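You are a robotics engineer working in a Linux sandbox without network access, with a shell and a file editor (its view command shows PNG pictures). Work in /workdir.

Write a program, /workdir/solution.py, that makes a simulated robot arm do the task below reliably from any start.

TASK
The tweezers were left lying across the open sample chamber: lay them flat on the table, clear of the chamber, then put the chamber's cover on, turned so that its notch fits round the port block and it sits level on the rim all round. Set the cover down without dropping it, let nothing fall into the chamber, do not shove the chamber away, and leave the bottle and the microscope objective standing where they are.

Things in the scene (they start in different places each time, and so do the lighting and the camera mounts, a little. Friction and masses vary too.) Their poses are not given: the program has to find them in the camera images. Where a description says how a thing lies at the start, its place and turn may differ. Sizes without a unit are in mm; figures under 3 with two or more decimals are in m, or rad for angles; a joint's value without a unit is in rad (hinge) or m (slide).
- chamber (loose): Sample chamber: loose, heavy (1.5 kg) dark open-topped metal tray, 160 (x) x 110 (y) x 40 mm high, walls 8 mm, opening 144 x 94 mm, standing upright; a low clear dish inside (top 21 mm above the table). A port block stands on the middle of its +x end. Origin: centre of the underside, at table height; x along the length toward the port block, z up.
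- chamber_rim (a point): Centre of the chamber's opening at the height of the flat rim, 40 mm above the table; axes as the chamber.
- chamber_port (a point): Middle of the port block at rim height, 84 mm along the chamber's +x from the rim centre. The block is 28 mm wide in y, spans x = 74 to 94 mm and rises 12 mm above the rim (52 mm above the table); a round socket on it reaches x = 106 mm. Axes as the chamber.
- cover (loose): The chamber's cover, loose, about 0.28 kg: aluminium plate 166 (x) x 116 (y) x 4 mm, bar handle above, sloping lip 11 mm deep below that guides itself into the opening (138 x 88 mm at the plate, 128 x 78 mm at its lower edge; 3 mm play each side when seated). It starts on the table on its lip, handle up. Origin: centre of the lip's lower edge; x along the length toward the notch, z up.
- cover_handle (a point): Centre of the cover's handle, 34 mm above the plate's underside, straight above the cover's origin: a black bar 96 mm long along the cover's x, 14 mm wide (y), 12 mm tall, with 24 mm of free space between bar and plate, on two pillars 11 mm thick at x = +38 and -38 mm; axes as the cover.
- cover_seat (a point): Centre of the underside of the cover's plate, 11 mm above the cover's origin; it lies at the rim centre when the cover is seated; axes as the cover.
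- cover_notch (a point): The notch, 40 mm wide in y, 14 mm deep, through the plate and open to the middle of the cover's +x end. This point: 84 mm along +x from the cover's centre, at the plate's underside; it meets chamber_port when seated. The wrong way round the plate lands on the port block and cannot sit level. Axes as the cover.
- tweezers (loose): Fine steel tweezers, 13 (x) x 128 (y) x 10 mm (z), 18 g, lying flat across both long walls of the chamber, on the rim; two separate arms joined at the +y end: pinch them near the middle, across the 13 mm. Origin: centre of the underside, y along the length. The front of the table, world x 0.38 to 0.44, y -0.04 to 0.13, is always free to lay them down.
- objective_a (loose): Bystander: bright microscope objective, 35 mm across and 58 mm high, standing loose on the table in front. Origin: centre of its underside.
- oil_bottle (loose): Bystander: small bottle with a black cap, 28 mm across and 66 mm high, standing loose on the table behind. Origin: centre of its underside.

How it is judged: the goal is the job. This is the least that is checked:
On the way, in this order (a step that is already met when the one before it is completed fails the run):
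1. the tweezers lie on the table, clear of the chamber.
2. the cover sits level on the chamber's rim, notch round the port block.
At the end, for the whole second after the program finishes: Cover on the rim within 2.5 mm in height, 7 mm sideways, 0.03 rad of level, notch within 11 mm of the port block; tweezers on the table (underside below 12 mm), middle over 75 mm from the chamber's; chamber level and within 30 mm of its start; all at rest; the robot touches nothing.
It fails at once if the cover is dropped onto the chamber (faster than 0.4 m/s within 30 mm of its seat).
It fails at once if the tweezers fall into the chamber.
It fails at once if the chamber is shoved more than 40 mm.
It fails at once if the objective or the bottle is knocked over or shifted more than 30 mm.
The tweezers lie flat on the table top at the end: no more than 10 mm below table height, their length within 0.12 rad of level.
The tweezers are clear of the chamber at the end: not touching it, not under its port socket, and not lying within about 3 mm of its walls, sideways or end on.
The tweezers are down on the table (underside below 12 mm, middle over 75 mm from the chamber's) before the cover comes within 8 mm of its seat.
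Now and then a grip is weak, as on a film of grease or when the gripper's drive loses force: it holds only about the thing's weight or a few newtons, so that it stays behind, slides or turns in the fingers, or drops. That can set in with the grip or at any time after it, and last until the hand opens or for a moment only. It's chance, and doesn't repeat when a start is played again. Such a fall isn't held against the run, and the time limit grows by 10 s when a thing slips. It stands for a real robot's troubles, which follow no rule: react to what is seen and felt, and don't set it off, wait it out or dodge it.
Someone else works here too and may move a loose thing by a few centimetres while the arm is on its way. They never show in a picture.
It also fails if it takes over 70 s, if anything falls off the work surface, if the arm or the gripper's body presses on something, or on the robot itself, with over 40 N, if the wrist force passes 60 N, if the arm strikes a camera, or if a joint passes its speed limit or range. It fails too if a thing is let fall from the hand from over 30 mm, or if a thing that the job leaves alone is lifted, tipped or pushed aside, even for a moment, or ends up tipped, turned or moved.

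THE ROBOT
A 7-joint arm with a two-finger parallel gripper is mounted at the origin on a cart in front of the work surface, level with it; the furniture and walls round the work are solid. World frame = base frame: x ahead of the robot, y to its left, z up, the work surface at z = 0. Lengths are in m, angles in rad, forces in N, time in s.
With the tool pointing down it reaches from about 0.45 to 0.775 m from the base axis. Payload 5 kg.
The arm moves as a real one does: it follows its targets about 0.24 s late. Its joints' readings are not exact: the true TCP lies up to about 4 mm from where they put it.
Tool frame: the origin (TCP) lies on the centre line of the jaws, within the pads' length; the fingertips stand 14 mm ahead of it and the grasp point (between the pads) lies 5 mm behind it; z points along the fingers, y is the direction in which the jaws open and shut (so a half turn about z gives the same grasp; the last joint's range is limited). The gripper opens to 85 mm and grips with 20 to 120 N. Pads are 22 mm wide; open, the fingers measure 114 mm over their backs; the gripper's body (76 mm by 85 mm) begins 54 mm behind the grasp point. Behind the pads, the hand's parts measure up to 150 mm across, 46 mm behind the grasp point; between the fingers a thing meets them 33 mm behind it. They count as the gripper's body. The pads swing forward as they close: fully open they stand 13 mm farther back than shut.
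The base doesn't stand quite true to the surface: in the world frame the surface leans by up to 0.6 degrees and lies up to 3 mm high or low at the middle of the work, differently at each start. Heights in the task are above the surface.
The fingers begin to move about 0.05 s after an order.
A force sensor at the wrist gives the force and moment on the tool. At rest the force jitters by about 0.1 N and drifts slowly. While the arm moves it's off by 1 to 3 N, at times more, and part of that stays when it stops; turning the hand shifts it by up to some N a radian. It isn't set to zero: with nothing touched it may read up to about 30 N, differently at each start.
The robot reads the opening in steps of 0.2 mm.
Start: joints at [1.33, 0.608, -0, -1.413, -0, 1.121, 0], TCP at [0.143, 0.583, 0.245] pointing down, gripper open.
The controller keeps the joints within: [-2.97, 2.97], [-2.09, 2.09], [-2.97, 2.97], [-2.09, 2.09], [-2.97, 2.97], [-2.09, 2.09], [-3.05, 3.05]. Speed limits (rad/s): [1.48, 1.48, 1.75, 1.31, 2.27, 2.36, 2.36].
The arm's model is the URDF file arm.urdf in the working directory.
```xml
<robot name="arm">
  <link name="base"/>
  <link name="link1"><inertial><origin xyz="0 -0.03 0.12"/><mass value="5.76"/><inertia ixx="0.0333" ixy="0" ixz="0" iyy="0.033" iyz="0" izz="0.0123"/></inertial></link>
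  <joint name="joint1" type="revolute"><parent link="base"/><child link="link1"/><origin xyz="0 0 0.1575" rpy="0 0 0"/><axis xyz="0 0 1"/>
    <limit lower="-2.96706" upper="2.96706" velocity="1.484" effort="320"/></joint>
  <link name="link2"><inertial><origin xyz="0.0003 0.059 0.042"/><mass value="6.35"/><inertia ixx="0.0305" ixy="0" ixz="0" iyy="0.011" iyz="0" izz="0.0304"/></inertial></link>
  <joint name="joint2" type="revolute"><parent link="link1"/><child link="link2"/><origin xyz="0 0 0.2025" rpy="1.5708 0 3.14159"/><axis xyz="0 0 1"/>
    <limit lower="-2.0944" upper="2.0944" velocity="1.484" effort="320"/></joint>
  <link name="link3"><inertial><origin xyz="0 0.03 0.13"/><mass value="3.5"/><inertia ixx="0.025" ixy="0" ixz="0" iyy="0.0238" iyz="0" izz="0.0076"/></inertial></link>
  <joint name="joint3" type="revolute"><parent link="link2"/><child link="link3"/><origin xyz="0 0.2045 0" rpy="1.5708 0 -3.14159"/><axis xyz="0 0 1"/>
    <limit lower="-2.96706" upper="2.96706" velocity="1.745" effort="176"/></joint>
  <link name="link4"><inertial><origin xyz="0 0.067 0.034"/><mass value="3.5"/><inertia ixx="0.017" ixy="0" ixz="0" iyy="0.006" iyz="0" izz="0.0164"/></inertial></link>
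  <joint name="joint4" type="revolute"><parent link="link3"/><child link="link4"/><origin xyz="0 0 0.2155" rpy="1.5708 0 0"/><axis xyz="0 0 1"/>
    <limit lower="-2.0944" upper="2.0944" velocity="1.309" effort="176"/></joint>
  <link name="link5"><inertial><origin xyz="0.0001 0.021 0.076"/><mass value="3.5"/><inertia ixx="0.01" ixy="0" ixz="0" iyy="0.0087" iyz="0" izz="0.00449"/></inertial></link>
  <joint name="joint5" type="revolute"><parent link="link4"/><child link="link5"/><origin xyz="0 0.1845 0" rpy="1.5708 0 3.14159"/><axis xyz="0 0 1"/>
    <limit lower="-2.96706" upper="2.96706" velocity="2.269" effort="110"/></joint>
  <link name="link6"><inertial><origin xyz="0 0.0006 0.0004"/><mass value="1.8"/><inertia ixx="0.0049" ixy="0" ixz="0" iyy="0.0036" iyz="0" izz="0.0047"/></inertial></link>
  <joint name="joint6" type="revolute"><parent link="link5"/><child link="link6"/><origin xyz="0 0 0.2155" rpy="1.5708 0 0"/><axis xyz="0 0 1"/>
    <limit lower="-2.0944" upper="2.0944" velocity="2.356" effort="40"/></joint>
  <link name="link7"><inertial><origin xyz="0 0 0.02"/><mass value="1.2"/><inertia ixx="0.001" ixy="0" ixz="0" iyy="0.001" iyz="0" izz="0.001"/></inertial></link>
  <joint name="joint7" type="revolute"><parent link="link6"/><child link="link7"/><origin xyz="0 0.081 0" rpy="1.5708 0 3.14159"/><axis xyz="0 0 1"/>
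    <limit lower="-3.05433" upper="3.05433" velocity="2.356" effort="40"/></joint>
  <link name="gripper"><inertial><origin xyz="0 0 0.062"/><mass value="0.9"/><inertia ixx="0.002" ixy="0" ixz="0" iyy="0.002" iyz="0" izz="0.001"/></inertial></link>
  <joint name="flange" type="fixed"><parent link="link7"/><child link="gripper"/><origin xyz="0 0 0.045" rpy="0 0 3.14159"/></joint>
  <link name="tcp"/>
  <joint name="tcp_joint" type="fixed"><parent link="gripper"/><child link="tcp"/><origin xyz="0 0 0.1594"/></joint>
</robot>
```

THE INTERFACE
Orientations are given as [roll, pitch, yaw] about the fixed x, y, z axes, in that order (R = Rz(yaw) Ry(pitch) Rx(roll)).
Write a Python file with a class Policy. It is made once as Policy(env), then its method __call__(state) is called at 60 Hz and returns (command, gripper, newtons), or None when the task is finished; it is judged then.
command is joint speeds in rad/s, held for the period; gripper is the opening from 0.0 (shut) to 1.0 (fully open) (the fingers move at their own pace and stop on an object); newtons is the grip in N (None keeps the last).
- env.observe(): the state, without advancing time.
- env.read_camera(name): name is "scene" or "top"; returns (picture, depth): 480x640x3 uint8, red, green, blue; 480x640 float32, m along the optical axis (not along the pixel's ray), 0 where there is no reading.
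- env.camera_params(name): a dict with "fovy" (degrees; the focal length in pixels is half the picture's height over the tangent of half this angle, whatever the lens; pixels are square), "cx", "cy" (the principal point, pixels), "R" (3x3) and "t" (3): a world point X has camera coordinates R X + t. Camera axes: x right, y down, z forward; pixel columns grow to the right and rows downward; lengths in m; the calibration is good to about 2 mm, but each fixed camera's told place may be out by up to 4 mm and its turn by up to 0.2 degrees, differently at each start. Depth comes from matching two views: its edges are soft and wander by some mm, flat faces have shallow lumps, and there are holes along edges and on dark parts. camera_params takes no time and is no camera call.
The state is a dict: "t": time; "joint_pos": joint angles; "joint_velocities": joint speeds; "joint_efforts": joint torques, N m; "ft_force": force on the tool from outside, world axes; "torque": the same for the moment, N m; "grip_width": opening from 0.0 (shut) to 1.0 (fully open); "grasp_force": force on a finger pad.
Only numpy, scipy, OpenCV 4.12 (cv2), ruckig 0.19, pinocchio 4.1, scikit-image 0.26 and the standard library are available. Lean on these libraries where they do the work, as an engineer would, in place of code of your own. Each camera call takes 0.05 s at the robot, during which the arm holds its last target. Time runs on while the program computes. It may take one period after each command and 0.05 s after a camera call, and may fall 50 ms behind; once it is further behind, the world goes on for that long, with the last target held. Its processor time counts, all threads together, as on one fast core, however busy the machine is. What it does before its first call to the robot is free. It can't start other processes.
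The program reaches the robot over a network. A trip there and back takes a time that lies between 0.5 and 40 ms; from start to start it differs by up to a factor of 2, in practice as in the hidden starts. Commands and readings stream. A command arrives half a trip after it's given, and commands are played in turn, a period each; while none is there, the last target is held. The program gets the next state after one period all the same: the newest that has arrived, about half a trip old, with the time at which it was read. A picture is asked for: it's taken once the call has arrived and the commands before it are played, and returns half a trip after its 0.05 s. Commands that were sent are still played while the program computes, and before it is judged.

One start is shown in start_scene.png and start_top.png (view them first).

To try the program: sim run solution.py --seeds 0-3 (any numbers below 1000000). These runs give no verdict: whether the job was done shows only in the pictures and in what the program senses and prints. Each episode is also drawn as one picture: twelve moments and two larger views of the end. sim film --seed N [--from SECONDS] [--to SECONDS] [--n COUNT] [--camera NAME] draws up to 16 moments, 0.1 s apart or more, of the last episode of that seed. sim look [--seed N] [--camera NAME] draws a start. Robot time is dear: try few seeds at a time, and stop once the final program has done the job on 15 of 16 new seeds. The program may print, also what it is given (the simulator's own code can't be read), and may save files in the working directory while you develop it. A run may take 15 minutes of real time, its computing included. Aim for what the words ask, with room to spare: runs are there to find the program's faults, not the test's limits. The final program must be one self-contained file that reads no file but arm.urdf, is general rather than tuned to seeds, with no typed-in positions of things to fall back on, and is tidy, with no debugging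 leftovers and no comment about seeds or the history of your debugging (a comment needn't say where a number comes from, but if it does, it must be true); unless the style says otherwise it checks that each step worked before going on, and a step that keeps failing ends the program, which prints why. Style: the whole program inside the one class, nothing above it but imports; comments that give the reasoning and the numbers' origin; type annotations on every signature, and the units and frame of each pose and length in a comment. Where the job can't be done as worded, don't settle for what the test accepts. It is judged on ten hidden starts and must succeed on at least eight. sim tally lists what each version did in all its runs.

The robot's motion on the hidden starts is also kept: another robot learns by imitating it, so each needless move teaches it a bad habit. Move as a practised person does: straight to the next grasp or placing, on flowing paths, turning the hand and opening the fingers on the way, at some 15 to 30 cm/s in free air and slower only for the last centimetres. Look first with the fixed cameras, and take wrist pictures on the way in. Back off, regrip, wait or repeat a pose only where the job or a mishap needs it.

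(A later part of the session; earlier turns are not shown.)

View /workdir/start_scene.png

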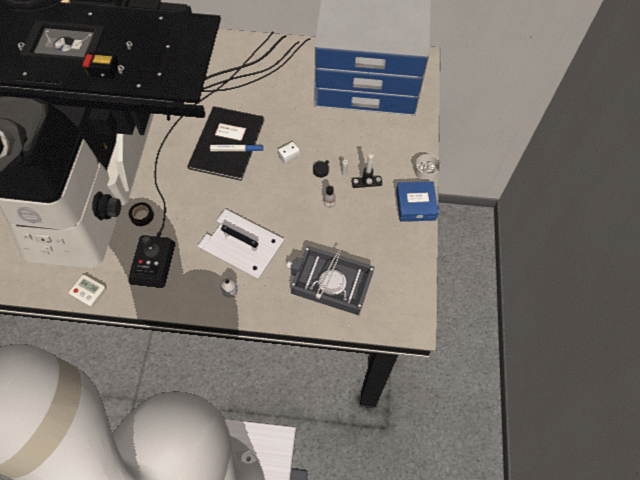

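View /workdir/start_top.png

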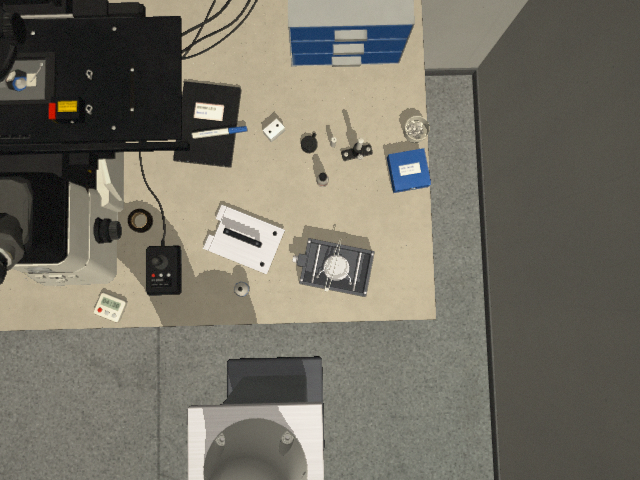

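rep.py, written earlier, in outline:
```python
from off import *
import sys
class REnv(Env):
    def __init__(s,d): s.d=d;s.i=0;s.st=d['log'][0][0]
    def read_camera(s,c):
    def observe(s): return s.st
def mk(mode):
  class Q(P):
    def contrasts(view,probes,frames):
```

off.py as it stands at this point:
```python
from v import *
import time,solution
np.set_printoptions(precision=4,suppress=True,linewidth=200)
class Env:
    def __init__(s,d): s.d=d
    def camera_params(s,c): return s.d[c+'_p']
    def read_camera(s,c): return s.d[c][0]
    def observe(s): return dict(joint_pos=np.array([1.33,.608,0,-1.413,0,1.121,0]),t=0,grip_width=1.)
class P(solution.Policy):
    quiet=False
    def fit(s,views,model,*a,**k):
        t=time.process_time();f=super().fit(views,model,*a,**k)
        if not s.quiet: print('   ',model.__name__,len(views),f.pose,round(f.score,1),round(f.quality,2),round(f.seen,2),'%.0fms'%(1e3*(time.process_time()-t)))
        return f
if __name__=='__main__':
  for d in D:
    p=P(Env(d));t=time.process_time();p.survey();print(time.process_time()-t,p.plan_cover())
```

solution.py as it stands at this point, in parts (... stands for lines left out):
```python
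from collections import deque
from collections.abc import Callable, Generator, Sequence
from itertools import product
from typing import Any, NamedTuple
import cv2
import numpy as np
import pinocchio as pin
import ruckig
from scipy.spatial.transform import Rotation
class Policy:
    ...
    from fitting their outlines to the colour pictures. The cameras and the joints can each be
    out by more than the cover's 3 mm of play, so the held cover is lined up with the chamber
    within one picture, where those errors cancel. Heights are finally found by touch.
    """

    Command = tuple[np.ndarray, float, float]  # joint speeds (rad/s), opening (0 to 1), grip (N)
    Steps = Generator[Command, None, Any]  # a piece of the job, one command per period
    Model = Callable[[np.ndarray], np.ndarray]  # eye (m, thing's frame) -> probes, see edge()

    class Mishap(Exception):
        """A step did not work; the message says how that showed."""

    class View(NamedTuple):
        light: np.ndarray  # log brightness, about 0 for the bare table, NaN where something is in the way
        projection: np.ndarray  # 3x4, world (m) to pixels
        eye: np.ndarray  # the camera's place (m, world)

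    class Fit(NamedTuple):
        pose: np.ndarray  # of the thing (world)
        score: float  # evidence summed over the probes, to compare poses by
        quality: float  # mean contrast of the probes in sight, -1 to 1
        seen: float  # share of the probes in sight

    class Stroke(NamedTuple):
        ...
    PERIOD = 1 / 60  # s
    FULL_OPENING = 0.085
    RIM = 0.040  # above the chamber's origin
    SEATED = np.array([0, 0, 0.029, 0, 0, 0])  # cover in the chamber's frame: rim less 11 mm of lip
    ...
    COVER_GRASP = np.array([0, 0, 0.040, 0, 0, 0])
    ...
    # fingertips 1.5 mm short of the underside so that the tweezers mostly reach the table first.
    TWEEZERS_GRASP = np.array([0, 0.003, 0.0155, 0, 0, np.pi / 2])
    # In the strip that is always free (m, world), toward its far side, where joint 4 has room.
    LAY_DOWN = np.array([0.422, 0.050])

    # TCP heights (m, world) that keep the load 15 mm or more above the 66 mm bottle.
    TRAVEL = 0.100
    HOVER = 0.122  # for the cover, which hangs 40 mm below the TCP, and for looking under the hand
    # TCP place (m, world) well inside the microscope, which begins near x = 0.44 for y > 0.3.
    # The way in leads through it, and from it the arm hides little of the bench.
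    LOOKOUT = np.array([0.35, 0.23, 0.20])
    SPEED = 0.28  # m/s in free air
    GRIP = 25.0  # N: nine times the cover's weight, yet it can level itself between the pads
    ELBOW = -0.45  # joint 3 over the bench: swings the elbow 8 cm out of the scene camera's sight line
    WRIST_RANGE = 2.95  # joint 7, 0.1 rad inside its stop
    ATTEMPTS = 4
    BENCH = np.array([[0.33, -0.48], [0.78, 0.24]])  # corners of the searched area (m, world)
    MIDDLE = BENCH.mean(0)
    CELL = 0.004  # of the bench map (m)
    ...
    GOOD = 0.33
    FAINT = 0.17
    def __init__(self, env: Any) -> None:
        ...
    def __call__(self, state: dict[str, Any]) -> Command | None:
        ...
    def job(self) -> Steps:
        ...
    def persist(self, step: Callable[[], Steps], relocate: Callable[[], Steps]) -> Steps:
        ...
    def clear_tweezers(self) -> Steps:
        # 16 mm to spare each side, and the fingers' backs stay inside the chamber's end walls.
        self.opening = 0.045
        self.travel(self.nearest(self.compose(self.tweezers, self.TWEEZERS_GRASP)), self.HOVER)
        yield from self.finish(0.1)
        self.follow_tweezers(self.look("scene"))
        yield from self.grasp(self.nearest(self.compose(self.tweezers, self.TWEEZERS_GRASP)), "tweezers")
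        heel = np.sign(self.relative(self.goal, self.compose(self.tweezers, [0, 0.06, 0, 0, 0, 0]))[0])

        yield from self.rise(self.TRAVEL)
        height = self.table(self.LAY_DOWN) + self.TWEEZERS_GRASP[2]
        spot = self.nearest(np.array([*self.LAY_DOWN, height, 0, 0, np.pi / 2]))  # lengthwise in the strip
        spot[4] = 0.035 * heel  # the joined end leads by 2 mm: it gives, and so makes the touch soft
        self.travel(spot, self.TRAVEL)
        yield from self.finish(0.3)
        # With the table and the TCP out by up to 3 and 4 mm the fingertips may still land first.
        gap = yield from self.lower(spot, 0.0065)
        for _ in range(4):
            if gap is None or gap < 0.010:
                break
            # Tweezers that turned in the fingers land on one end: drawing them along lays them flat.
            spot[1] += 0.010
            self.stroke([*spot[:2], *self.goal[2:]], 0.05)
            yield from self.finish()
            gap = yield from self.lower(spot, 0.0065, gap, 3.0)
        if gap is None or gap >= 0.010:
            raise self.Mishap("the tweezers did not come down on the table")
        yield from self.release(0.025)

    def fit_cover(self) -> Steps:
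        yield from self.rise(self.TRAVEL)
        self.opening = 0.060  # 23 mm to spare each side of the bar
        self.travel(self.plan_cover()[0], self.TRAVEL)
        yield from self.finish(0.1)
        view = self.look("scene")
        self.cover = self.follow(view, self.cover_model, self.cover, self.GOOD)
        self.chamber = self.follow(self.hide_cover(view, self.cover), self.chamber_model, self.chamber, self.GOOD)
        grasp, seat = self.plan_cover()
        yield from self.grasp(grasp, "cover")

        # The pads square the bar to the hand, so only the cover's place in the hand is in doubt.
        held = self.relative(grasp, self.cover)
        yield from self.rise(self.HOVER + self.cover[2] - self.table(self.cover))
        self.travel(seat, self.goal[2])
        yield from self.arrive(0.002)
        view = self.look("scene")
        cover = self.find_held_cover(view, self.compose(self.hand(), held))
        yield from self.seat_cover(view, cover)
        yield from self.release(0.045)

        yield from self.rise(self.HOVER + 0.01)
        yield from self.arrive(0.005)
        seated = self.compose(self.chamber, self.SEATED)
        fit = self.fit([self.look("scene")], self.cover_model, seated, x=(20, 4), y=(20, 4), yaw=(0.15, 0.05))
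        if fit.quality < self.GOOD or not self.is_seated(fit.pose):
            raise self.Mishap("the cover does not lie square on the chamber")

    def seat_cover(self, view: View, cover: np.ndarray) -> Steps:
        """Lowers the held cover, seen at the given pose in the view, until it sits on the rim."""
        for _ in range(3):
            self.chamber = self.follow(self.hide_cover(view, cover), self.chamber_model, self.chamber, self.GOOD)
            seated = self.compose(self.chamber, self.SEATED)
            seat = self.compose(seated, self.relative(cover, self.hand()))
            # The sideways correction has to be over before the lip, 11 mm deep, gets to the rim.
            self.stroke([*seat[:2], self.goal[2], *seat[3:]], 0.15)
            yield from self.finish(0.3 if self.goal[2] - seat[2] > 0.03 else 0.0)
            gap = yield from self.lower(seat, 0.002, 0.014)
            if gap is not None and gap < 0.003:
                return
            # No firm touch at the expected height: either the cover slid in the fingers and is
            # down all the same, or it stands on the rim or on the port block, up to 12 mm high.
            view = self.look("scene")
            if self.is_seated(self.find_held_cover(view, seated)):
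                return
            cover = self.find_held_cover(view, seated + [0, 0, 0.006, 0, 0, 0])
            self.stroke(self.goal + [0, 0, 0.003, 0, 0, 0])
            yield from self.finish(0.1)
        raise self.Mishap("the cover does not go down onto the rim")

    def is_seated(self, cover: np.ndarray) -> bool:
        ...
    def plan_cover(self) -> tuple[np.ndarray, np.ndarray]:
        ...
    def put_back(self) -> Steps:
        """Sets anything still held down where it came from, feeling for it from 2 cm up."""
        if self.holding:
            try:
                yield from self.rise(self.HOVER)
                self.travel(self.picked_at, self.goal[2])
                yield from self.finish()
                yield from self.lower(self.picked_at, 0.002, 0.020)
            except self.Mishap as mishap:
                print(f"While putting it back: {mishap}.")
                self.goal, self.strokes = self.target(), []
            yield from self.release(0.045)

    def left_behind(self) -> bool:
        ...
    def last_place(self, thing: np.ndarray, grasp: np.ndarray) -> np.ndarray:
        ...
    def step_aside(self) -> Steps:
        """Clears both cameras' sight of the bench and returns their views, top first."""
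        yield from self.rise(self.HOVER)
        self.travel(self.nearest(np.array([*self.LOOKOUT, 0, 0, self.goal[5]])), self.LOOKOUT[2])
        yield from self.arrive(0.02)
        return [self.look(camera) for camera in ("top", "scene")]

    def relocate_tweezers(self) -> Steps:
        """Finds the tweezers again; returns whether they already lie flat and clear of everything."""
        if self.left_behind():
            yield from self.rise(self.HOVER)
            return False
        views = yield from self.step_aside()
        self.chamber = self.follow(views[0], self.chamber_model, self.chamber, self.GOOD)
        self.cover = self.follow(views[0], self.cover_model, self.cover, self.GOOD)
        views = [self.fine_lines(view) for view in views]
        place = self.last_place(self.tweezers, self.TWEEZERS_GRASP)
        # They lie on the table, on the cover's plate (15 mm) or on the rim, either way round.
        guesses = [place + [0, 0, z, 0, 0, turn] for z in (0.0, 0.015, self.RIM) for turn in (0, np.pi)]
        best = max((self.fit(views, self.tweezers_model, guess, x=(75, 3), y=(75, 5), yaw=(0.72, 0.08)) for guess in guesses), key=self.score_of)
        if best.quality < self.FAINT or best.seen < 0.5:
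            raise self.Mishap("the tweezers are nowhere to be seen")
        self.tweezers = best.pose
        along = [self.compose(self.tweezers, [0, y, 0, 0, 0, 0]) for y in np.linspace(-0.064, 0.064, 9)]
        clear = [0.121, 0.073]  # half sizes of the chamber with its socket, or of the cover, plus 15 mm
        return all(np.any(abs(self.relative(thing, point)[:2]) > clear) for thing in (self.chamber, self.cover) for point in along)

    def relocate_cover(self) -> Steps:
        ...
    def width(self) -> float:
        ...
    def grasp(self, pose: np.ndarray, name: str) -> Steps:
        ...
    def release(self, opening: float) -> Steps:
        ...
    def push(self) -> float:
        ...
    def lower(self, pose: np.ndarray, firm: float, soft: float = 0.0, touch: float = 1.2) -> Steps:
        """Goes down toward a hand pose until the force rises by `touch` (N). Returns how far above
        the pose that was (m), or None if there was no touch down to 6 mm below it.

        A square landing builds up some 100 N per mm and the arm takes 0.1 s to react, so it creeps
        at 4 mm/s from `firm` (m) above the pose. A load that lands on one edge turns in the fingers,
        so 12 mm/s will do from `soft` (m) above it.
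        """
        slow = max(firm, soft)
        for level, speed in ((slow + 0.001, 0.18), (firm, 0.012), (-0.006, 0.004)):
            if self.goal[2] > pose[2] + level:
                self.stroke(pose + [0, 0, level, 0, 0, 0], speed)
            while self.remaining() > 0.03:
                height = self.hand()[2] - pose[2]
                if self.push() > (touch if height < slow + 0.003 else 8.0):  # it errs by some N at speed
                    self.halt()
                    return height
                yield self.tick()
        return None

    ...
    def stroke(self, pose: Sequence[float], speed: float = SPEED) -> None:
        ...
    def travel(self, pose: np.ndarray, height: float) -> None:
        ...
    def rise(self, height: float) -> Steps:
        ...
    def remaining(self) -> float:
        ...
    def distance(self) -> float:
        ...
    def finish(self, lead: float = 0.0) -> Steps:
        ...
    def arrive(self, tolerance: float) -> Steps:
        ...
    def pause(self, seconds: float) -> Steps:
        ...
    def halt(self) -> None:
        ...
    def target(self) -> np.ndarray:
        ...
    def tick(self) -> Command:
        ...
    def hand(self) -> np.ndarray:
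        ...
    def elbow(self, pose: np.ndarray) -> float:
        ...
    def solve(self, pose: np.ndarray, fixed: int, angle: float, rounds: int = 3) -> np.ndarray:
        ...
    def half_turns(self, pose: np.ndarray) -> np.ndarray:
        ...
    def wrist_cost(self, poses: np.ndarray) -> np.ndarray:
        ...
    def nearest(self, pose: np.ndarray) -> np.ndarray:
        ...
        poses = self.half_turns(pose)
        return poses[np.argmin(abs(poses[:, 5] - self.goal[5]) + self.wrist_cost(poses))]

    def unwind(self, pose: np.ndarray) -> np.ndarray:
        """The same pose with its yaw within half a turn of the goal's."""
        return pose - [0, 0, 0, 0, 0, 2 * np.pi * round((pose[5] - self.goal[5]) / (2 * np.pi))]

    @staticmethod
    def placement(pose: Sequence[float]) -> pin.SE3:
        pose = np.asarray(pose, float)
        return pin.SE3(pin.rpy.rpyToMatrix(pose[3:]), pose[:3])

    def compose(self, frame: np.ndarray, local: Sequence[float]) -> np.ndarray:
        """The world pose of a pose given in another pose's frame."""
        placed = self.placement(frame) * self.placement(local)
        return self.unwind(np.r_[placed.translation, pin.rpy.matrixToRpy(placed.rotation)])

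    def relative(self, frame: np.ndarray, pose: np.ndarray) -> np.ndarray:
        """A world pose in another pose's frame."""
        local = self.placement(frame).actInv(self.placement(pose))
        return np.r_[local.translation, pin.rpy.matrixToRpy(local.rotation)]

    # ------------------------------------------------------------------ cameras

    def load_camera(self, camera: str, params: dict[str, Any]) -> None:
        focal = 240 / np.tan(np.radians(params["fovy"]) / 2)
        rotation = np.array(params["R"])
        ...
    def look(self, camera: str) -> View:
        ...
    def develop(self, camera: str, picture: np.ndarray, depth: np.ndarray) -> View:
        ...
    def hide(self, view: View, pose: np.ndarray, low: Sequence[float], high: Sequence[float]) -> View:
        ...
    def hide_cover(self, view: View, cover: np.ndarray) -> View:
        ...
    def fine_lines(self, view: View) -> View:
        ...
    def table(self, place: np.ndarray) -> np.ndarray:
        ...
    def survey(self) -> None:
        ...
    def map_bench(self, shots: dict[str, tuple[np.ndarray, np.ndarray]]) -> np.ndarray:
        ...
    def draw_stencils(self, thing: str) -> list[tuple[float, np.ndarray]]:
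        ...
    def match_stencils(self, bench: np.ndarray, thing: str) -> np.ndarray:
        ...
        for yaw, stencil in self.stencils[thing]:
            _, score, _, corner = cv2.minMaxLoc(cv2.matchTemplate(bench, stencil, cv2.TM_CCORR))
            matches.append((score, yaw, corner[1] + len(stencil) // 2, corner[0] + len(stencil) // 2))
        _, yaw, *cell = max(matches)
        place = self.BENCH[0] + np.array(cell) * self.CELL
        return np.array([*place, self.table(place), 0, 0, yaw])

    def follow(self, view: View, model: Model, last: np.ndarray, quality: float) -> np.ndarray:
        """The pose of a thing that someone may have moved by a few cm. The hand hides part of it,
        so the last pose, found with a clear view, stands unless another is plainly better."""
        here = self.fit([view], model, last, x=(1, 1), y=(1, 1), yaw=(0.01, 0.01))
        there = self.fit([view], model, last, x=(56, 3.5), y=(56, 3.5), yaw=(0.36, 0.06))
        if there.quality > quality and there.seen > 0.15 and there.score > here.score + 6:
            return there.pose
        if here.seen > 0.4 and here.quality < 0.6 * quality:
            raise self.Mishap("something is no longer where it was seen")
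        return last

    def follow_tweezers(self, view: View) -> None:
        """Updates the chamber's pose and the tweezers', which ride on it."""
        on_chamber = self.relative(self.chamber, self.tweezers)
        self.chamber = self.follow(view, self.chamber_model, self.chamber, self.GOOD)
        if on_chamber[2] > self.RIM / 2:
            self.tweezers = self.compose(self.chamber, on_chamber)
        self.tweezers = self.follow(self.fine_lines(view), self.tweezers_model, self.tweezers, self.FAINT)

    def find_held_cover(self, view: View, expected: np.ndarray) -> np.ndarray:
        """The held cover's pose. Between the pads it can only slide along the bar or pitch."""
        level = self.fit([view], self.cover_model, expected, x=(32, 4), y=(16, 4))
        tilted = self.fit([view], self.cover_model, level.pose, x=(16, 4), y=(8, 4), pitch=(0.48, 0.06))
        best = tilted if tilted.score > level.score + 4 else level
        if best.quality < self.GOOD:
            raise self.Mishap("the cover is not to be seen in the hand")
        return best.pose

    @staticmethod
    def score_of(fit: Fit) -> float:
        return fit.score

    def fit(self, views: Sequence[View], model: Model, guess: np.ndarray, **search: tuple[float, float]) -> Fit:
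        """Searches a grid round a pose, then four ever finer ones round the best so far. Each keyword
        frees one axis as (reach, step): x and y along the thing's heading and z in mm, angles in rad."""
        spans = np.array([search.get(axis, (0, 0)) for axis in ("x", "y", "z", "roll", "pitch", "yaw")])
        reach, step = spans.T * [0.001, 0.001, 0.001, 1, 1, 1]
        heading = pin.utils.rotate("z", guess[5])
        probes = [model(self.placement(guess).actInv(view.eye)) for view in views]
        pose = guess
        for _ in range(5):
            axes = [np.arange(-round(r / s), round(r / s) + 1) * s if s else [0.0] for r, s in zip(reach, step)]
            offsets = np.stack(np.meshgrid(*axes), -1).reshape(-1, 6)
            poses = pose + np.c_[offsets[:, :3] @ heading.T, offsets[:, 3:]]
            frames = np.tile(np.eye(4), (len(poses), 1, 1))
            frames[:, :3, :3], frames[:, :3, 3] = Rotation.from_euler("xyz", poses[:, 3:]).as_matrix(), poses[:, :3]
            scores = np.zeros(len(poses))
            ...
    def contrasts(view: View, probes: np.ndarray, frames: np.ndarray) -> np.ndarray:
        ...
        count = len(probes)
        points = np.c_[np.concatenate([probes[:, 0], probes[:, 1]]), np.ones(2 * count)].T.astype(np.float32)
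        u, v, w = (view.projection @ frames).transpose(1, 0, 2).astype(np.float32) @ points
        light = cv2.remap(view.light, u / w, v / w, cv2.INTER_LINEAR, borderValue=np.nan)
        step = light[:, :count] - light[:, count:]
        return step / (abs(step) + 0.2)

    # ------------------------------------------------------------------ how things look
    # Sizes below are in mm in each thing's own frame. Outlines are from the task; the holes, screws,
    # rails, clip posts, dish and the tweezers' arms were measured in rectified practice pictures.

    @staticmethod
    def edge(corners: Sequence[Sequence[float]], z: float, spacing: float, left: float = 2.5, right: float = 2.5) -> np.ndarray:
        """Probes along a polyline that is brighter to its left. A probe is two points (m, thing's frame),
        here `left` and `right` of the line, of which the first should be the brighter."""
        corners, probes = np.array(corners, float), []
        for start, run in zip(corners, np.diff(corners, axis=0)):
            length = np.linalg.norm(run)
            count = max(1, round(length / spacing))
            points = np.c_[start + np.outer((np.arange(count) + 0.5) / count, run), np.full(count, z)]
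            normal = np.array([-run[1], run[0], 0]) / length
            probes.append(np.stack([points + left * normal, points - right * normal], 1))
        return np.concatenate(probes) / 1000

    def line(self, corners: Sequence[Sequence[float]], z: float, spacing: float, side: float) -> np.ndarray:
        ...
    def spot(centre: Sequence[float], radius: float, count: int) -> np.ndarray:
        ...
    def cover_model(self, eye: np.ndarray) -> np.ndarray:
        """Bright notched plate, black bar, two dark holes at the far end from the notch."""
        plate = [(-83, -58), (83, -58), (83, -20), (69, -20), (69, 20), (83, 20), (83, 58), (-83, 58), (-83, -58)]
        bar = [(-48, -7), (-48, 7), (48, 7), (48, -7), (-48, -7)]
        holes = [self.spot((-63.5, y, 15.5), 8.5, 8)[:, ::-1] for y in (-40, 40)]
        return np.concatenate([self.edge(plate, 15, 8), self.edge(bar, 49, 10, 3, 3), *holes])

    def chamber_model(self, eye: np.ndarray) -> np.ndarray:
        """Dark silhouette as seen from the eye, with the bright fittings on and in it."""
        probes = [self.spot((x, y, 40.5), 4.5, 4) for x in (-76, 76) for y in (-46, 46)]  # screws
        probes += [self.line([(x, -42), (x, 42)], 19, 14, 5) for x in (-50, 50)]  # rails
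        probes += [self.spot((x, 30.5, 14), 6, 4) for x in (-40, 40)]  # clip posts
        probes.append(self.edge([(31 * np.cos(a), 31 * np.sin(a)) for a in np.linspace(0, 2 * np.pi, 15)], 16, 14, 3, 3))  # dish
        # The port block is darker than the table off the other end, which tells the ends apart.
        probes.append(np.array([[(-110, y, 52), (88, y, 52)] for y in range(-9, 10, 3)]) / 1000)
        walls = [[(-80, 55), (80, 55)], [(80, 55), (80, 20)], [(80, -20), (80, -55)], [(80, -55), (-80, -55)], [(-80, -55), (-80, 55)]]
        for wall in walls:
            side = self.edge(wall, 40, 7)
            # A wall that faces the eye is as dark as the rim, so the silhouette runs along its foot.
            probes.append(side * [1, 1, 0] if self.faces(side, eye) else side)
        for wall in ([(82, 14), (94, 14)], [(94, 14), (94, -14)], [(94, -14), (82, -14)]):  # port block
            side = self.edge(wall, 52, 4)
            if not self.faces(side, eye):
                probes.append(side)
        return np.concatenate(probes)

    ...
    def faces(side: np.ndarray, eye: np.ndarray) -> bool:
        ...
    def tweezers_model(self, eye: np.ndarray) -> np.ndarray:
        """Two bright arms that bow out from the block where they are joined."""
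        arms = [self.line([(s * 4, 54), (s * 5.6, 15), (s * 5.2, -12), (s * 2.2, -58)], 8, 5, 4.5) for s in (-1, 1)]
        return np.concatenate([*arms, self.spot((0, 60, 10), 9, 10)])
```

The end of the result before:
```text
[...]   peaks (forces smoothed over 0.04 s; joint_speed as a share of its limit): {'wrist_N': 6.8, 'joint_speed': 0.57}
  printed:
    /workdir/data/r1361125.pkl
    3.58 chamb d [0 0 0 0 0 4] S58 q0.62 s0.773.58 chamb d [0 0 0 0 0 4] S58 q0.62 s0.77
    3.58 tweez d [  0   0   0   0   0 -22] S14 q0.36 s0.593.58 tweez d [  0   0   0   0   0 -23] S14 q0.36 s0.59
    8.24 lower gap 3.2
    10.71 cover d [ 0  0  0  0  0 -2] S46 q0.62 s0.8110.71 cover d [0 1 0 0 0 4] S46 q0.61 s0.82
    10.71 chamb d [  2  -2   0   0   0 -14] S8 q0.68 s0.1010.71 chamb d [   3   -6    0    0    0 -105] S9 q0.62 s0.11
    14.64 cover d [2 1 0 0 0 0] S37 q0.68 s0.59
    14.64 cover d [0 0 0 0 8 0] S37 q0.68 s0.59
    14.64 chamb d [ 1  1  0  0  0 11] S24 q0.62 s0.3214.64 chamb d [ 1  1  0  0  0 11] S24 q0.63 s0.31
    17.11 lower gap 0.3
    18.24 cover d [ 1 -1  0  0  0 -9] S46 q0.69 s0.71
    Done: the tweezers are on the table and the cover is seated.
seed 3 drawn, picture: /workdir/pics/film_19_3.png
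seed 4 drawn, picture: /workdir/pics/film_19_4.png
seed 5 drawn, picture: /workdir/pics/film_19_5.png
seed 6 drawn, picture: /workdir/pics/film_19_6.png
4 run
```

```bash
cd /workdir; cat > ov.py <<'E'
from rep import *
rows=[]
for f in sys.argv[1:]:
    d=pickle.load(open('data/r%s.pkl'%f,'rb'));p=P(REnv(d));p.quiet=True;p.survey()
    for k in range(2,min(len(d['shots']),6)):
        c=d['shots'][k][0];v=p.look(c);fits=[x for x in d['fits'] if x[0]==k+1]
        ctr=fits[0][2][0];u=v.projection@[*ctr[:3],1];u=(u[:2]/u[2]).astype(int);S=4;H=56
        im=d['shots'][k][1][0][...,::-1].copy();im[np.isnan(v.light)]//=2;im[np.isnan(v.light),2]+=60
        im=cv2.resize(im[u[1]-H:u[1]+H,u[0]-H:u[0]+H],None,fx=S,fy=S,interpolation=cv2.INTER_CUBIC)
        for n,(_,name,ft) in enumerate(fits):
            if name=='chamber_model':continue
            pr=getattr(p,name)(None);X=pr[:,0] if name[0]=='t' else pr.mean(1)
            X=np.c_[X,np.ones(len(X))]@(v.projection@p.placement(ft[0]).homogeneous).T
            for a,b in X[:,:2]/X[:,2:]: cv2.circle(im,(int((a-u[0]+H+.5)*S),int((b-u[1]+H+.5)*S)),1,[(0,255,0),(0,0,255)][n%2],-1)
        rows.append(im)
cv2.imwrite('a.png',np.vstack([np.hstack(rows[i:i+4]) for i in range(0,len(rows),4)]))
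E
python ov.py 1347080 1323635 1347500 1361125
```

View /workdir/a.png

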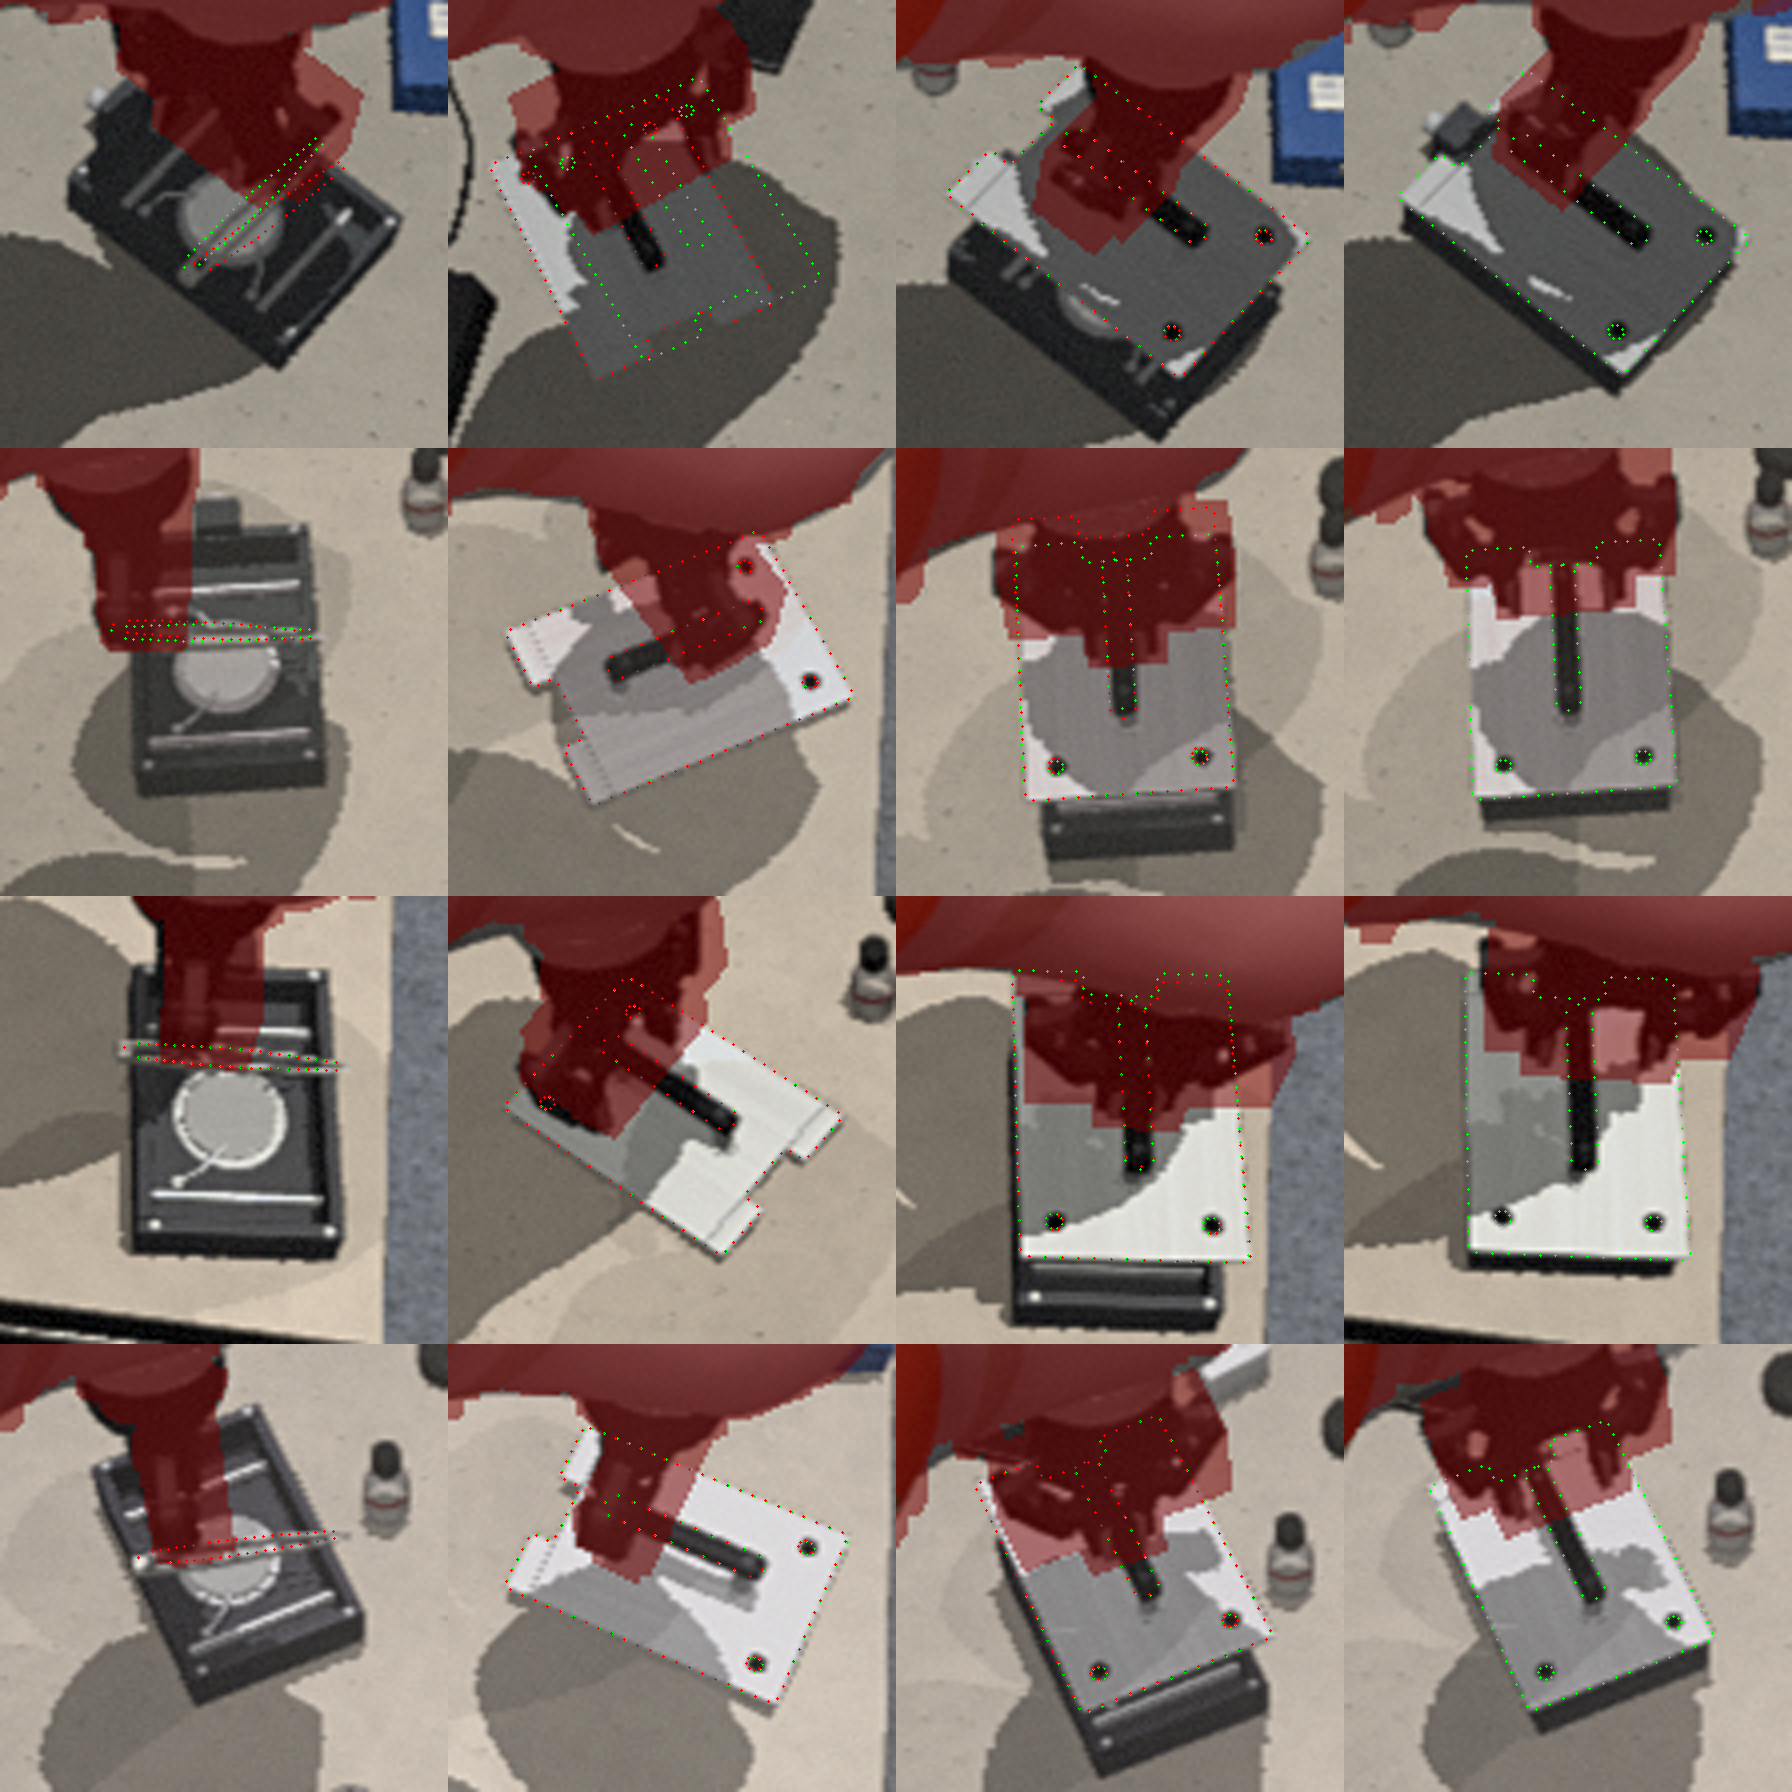

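```bash
cd /workdir; cat > ed.py <<'E'
s=open('solution.py').read()
def R(a,b):
    global s
    assert s.count(a)==1,(s.count(a),a); s=s.replace(a,b)
def between(a,b,new):
    global s
    i=s.index(a);j=s.index(b,i);s=s[:i]+new+s[j:]
def save(): open('solution.py','w').write(s)
E
python - <<'E'
exec(open('ed.py').read())
R("    Model = Callable[[np.ndarray], np.ndarray]  # eye (m, thing's frame) -> probes, see edge()\n","")
R('''    class Fit(NamedTuple):''','''    class Probes(NamedTuple):
        pairs: np.ndarray  # n x 2 points (m, thing's frame); the first of each should be the brighter
        either: int = 0  # so many leading pairs also count, for less, the other way round

    Model = Callable[[np.ndarray], Probes]  # how a thing looks from an eye (m, thing's frame)

    class Fit(NamedTuple):''')
between("    @staticmethod\n    def contrasts","    # ------------------------------------------------------------------ how",'''    @staticmethod
    def contrasts(view: View, probes: Probes, frames: np.ndarray) -> np.ndarray:
        """For each 4x4 frame (thing to world) and probe, how much brighter the probe's first point is
        than its second. That is squashed to -1..1, so a few strong edges cannot outvote the rest."""
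        pairs, either = probes
        points = np.c_[np.concatenate([pairs[:, 0], pairs[:, 1]]), np.ones(2 * len(pairs))].T.astype(np.float32)
        u, v, w = (view.projection @ frames).transpose(1, 0, 2).astype(np.float32) @ points
        light = cv2.remap(view.light, u / w, v / w, cv2.INTER_LINEAR, borderValue=np.nan)
        step = light[:, :len(pairs)] - light[:, len(pairs):]
        contrast = step / (abs(step) + 0.2)
        contrast[:, :either] = np.maximum(contrast[:, :either], -0.4 * contrast[:, :either])
        return contrast

''')
R('''"""Probes along a polyline that is brighter to its left. A probe is two points (m, thing's frame),
        here `left` and `right` of the line, of which the first should be the brighter."""''','''"""Pairs of points (m) `left` and `right` of a polyline that is brighter to its left."""''')
for n in('cover','chamber','tweezers'): R("def %s_model(self, eye: np.ndarray) -> np.ndarray"%n,"def %s_model(self, eye: np.ndarray) -> Probes"%n)
R("        return np.concatenate([self.edge(plate, 15, 8), self.edge(bar, 49, 10, 3, 3), *holes])","""        outline = self.edge(plate, 15, 8)  # in the arm's shadow it can be darker than the table beyond
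        return self.Probes(np.concatenate([outline, self.edge(bar, 49, 10, 3, 3), *holes]), len(outline))""")
R("                probes.append(side)\n        return np.concatenate(probes)","                probes.append(side)\n        return self.Probes(np.concatenate(probes))")
R("return np.concatenate([*arms, self.spot((0, 60, 10), 9, 10)])","return self.Probes(np.concatenate([*arms, self.spot((0, 60, 10), 9, 18)]))")
R("last: np.ndarray, quality: float) -> np.ndarray:","last: np.ndarray, quality: float = GOOD, slack: float = 0.0) -> np.ndarray:")
R('''unless another is plainly better."""''','''unless another is plainly better.
        A shift along the thing's x within `slack` (m) is ignored."""''')
R('''        if there.quality > quality and there.seen > 0.15 and there.score > here.score + 6:
            return there.pose''','''        if there.quality > quality and there.seen > 0.15 and there.score > here.score + 7:
            return there.pose if abs(self.relative(last, there.pose)[0]) >= slack else last''')
s=s.replace("self.chamber, self.GOOD)","self.chamber)").replace("self.cover, self.GOOD)","self.cover)")
R("        self.tweezers = self.follow(self.fine_lines(view), self.tweezers_model, self.tweezers, self.FAINT)","""        # Half hidden and in shadow they fit poorly, and the closing jaws make up for 10 mm anyway.
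        self.tweezers = self.follow(self.fine_lines(view), self.tweezers_model, self.tweezers, self.FAINT, 0.010)""")
R("level.score + 4","level.score + 5")
R("self.TWEEZERS_GRASP)), self.HOVER)","self.TWEEZERS_GRASP)), self.PEEK)")
R("    HOVER = 0.122  # for the cover, which hangs 40 mm below the TCP, and for looking under the hand\n","""    HOVER = 0.122  # for the cover, which hangs 40 mm below the TCP
    PEEK = 0.160  # high enough for the scene camera to see the tweezers under the fingers
""")
R('''            yield from self.rise(self.HOVER)
            return False''','''            yield from self.rise(self.PEEK)
            return False''')
between("            # No firm touch","            cover = self.find_held_cover(view, seated +",'''            # No touch at the expected height. Either the cover slid or turned in the fingers and is
            # over the opening all the same, or it stands up to 12 mm high on the rim or the port block.
            view = self.look("scene")
            if self.is_seated(self.find_held_cover(view, seated)):
                if gap is not None:
                    yield from self.lower(seat, gap, touch=5.0)  # enough to turn it level in the pads
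                return
''')
R('''        slow = max(firm, soft)
''','''        slow, unloaded = max(firm, soft), self.lift[0]
''')
R('''                if self.push() > (touch if height < slow + 0.003 else 8.0):  # it errs by some N at speed
''','''                touched = self.push() > (touch if height < slow + 0.003 else 8.0)  # it errs by some N at speed
                if touched or self.lift[-1] - unloaded > 20.0:  # a slow wedging does not show in push()
''')
save()
E
sed -i 's/pr=getattr(p,name)(None);/pr=getattr(p,name)(None)[0];/' ov.py
python off.py | grep tweez; cat solution.py dbg.txt > dev.py; sim run dev.py --seeds 7-14 | grep -v "chamb d\|drawn"
```

```text
    tweezers_model 2 [ 0.5914 -0.2462  0.0389  0.      0.      1.5473] 57.8 0.39 1.0 26ms
    tweezers_model 2 [ 0.5786 -0.2459  0.0389  0.      0.     -1.6037] 51.2 0.36 1.0 27ms
    tweezers_model 2 [ 0.6223 -0.0786  0.0418  0.      0.     -0.194 ] 47.9 0.35 1.0 27ms
    tweezers_model 2 [ 0.6242 -0.0681  0.0418  0.      0.      2.9476] 41.3 0.31 1.0 28ms
    tweezers_model 2 [ 0.5461 -0.2792  0.0399  0.      0.      1.0039] 51.1 0.36 1.0 27ms
    tweezers_model 2 [ 0.5413 -0.276   0.0399  0.      0.      4.1487] 32.9 0.27 1.0 27ms
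    tweezers_model 2 [ 0.5837 -0.0694  0.0406  0.      0.      0.4042] 50.2 0.37 0.94 30ms
    tweezers_model 2 [ 0.5831 -0.068   0.0406  0.      0.      3.552 ] 43.4 0.34 0.92 31ms
    tweezers_model 2 [ 0.4775 -0.349   0.0378  0.      0.      0.0346] 47.8 0.35 0.97 28ms
    tweezers_model 2 [ 0.4767 -0.3305  0.0378  0.      0.      3.1762] 40.4 0.32 0.97 28ms
    tweezers_model 2 [ 0.602  -0.0409  0.0412  0.      0.      0.2875] 30.8 0.27 1.0 26ms
    tweezers_model 2 [ 0.5978 -0.0247  0.0412  0.      0.      3.4385] 25.5 0.24 1.0 27ms
    tweezers_model 2 [ 0.5786 -0.0335  0.0405  0.      0.      0.1658] 32.5 0.27 1.0 27ms
    tweezers_model 2 [ 0.5769 -0.0203  0.0405  0.      0.      3.3199] 33.5 0.28 1.0 27ms
    tweezers_model 2 [ 0.4719 -0.1591  0.0388  0.      0.      0.6291] 48.0 0.35 1.0 29ms
    tweezers_model 2 [ 0.4685 -0.1544  0.0388  0.      0.      3.7739] 27.8 0.25 1.0 27ms
seed 7: ran (19.52 s, 0.44 s of it while the program computed)
  peaks (forces smoothed over 0.04 s; joint_speed as a share of its limit): {'wrist_N': 13.75, 'joint_speed': 0.62}
  printed:
    /workdir/data/r1325815.pkl
    3.77 tweez d [  0   2   0   0   0 -22] S8 q0.20 s1.003.77 tweez d [ -6  -3   0   0   0 -79] S13 q0.25 s1.00
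    9.05 lower gap 2.1
    10.99 cover d [-1  0  0  0  0  6] S32 q0.56 s0.6510.99 cover d [-1  0  0  0  0  8] S32 q0.56 s0.65
    14.76 cover d [-1  0  0  0  0  0] S38 q0.65 s0.65
    14.76 cover d [0 0 0 0 0 0] S38 q0.65 s0.65
    17.03 lower gap 1.2
    18.20 cover d [ 0 -1  0  0  0 -6] S45 q0.68 s0.72
    Done: the tweezers are on the table and the cover is seated.
seed 8: stopped at 6.86 s: the force at the wrist passed 60 N (6.86 s, 0.36 s of it while the program computed)
  peaks (forces smoothed over 0.04 s; joint_speed as a share of its limit): {'wrist_N': 75.69, 'joint_speed': 0.69}
  printed:
    /workdir/data/r1335242.pkl
    3.33 tweez d [ 0  0  0  0  0 -4] S24 q0.35 s1.003.33 tweez d [ 0  0  0  0  0 -7] S24 q0.35 s1.00
    6.83 lower gap 38.9
seed 9: ran (19.57 s, 0.53 s of it while the program computed)
  peaks (forces smoothed over 0.04 s; joint_speed as a share of its limit): {'wrist_N': 7.68, 'joint_speed': 0.74}; upsets: ['cover was moved 22 mm at 6.6 s']
  printed:
    /workdir/data/r1346506.pkl
    4.00 tweez d [-2  1  0  0  0  2] S20 q0.34 s0.844.00 tweez d [-1  1  0  0  0  0] S20 q0.34 s0.82
    9.25 lower gap 2.9
    10.98 cover d [ 2  2  0  0  0 -9] S-4 q0.07 s0.8010.98 cover d [-19 -11   0   0   0  -4] S49 q0.64 s0.82
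    14.72 cover d [3 0 0 0 0 0] S50 q0.65 s0.85
    14.72 cover d [  0   0   0   0 -11   0] S51 q0.65 s0.85
    17.11 lower gap 0.6
    18.21 cover d [ 0  0  0  0  0 -9] S56 q0.70 s0.85
    Done: the tweezers are on the table and the cover is seated.
seed 10: ran (18.99 s, 0.35 s of it while the program computed)
  peaks (forces smoothed over 0.04 s; joint_speed as a share of its limit): {'wrist_N': 9.27, 'joint_speed': 0.56}
  printed:
    /workdir/data/r1360792.pkl
    3.56 tweez d [-1  0  0  0  0  4] S22 q0.33 s0.973.56 tweez d [-1  1  0  0  0  8] S22 q0.33 s0.98
    7.84 lower gap 5.7
    10.07 cover d [0 0 0 0 0 1] S44 q0.68 s0.6910.07 cover d [0 0 0 0 0 4] S43 q0.68 s0.69
    13.81 cover d [0 2 0 0 0 0] S35 q0.69 s0.54
    13.81 cover d [  0   0   0   0 -11   0] S35 q0.69 s0.54
    16.52 lower gap -0.9
    17.68 cover d [0 1 0 0 0 3] S45 q0.67 s0.72
    Done: the tweezers are on the table and the cover is seated.
seed 11: ran (20.93 s, 0.39 s of it while the program computed)
  peaks (forces smoothed over 0.04 s; joint_speed as a share of its limit): {'wrist_N': 11.06, 'joint_speed': 0.53}
  printed:
    /workdir/data/r1306804.pkl
    3.57 tweez d [ 1 -2  0  0  0  0] S27 q0.38 s1.003.57 tweez d [ 1 -2  0  0  0 -4] S27 q0.38 s1.00
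    8.53 lower gap 2.9
    11.78 cover d [ 0  0  0  0  0 -1] S50 q0.67 s0.8111.78 cover d [0 0 0 0 0 0] S50 q0.67 s0.81
    15.93 cover d [-4  0  0  0  0  0] S33 q0.64 s0.56
    15.93 cover d [  4   2   0   0 -79   0] S33 q0.64 s0.56
    18.45 lower gap 0.2
    19.62 cover d [-1  0  0  0  0 -3] S50 q0.72 s0.73
    Done: the tweezers are on the table and the cover is seated.
seed 12: ran (21.27 s, 0.41 s of it while the program computed)
  peaks (forces smoothed over 0.04 s; joint_speed as a share of its limit): {'wrist_N': 24.7, 'joint_speed': 0.7}
  printed:
    /workdir/data/r1349274.pkl
    4.17 tweez d [-1  0  0  0  0 -1] S23 q0.35 s0.964.17 tweez d [-1  1  0  0  0  7] S23 q0.34 s0.97
    8.57 lower gap 10.4
    9.34 lower gap 9.1
    12.23 cover d [ 2  1  0  0  0 25] S51 q0.68 s0.8112.23 cover d [ 2  0  0  0  0 26] S51 q0.68 s0.81
    16.29 cover d [1 0 0 0 0 0] S40 q0.64 s0.68
    16.29 cover d [ 0  0  0  0 -4  0] S40 q0.64 s0.68
    18.82 lower gap 0.0
    19.96 cover d [ 0  0  0  0  0 -3] S51 q0.75 s0.73
    Done: the tweezers are on the table and the cover is seated.
seed 13: ran (19.24 s, 0.4 s of it while the program computed)
  peaks (forces smoothed over 0.04 s; joint_speed as a share of its limit): {'wrist_N': 41.49, 'joint_speed': 0.59}; upsets: ['cover was moved 32 mm at 2.9 s']
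  printed:
    /workdir/data/r1344301.pkl
    3.73 tweez d [ 0 -1  0  0  0 -4] S22 q0.38 s0.813.73 tweez d [ 0 -1  0  0  0 -4] S22 q0.38 s0.81
    8.77 lower gap 2.9
    11.01 cover d [ 3 -3  0  0  0 23] S-1 q0.11 s0.6511.01 cover d [-17 -27   0   0   0   4] S50 q0.69 s0.78
    14.77 cover d [-1  1  0  0  0  0] S36 q0.69 s0.56
    14.77 cover d [ -6  -3   0   0 101   0] S37 q0.66 s0.60
    16.68 lower gap 3.5
    16.77 cover d [1 0 0 0 0 0] S36 q0.65 s0.60
    16.77 cover d [-2 -1  0  0 22  0] S36 q0.67 s0.58
    16.78 lower gap 3.1
    17.93 cover d [ 1 -1  0  0  0  0] S46 q0.70 s0.70
    Done: the tweezers are on the table and the cover is seated.
seed 14: ran (20.83 s, 0.44 s of it while the program computed)
  peaks (forces smoothed over 0.04 s; joint_speed as a share of its limit): {'wrist_N': 6.88, 'joint_speed': 0.64}
  printed:
    /workdir/data/r1309566.pkl
    4.14 tweez d [ 0  0  0  0  0 10] S25 q0.39 s0.894.14 tweez d [ 0  0  0  0  0 11] S25 q0.38 s0.89
    9.47 lower gap 3.4
    11.22 cover d [0 1 0 0 0 9] S34 q0.55 s0.6911.22 cover d [0 1 0 0 0 8] S34 q0.55 s0.69
    15.93 cover d [-1 12  0  0  0  0] S45 q0.62 s0.79
    15.93 cover d [0 0 0 0 8 0] S45 q0.62 s0.79
    18.38 lower gap 0.8
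    19.52 cover d [1 0 0 0 0 0] S44 q0.63 s0.76
    Done: the tweezers are on the table and the cover is seated.
8 run
```

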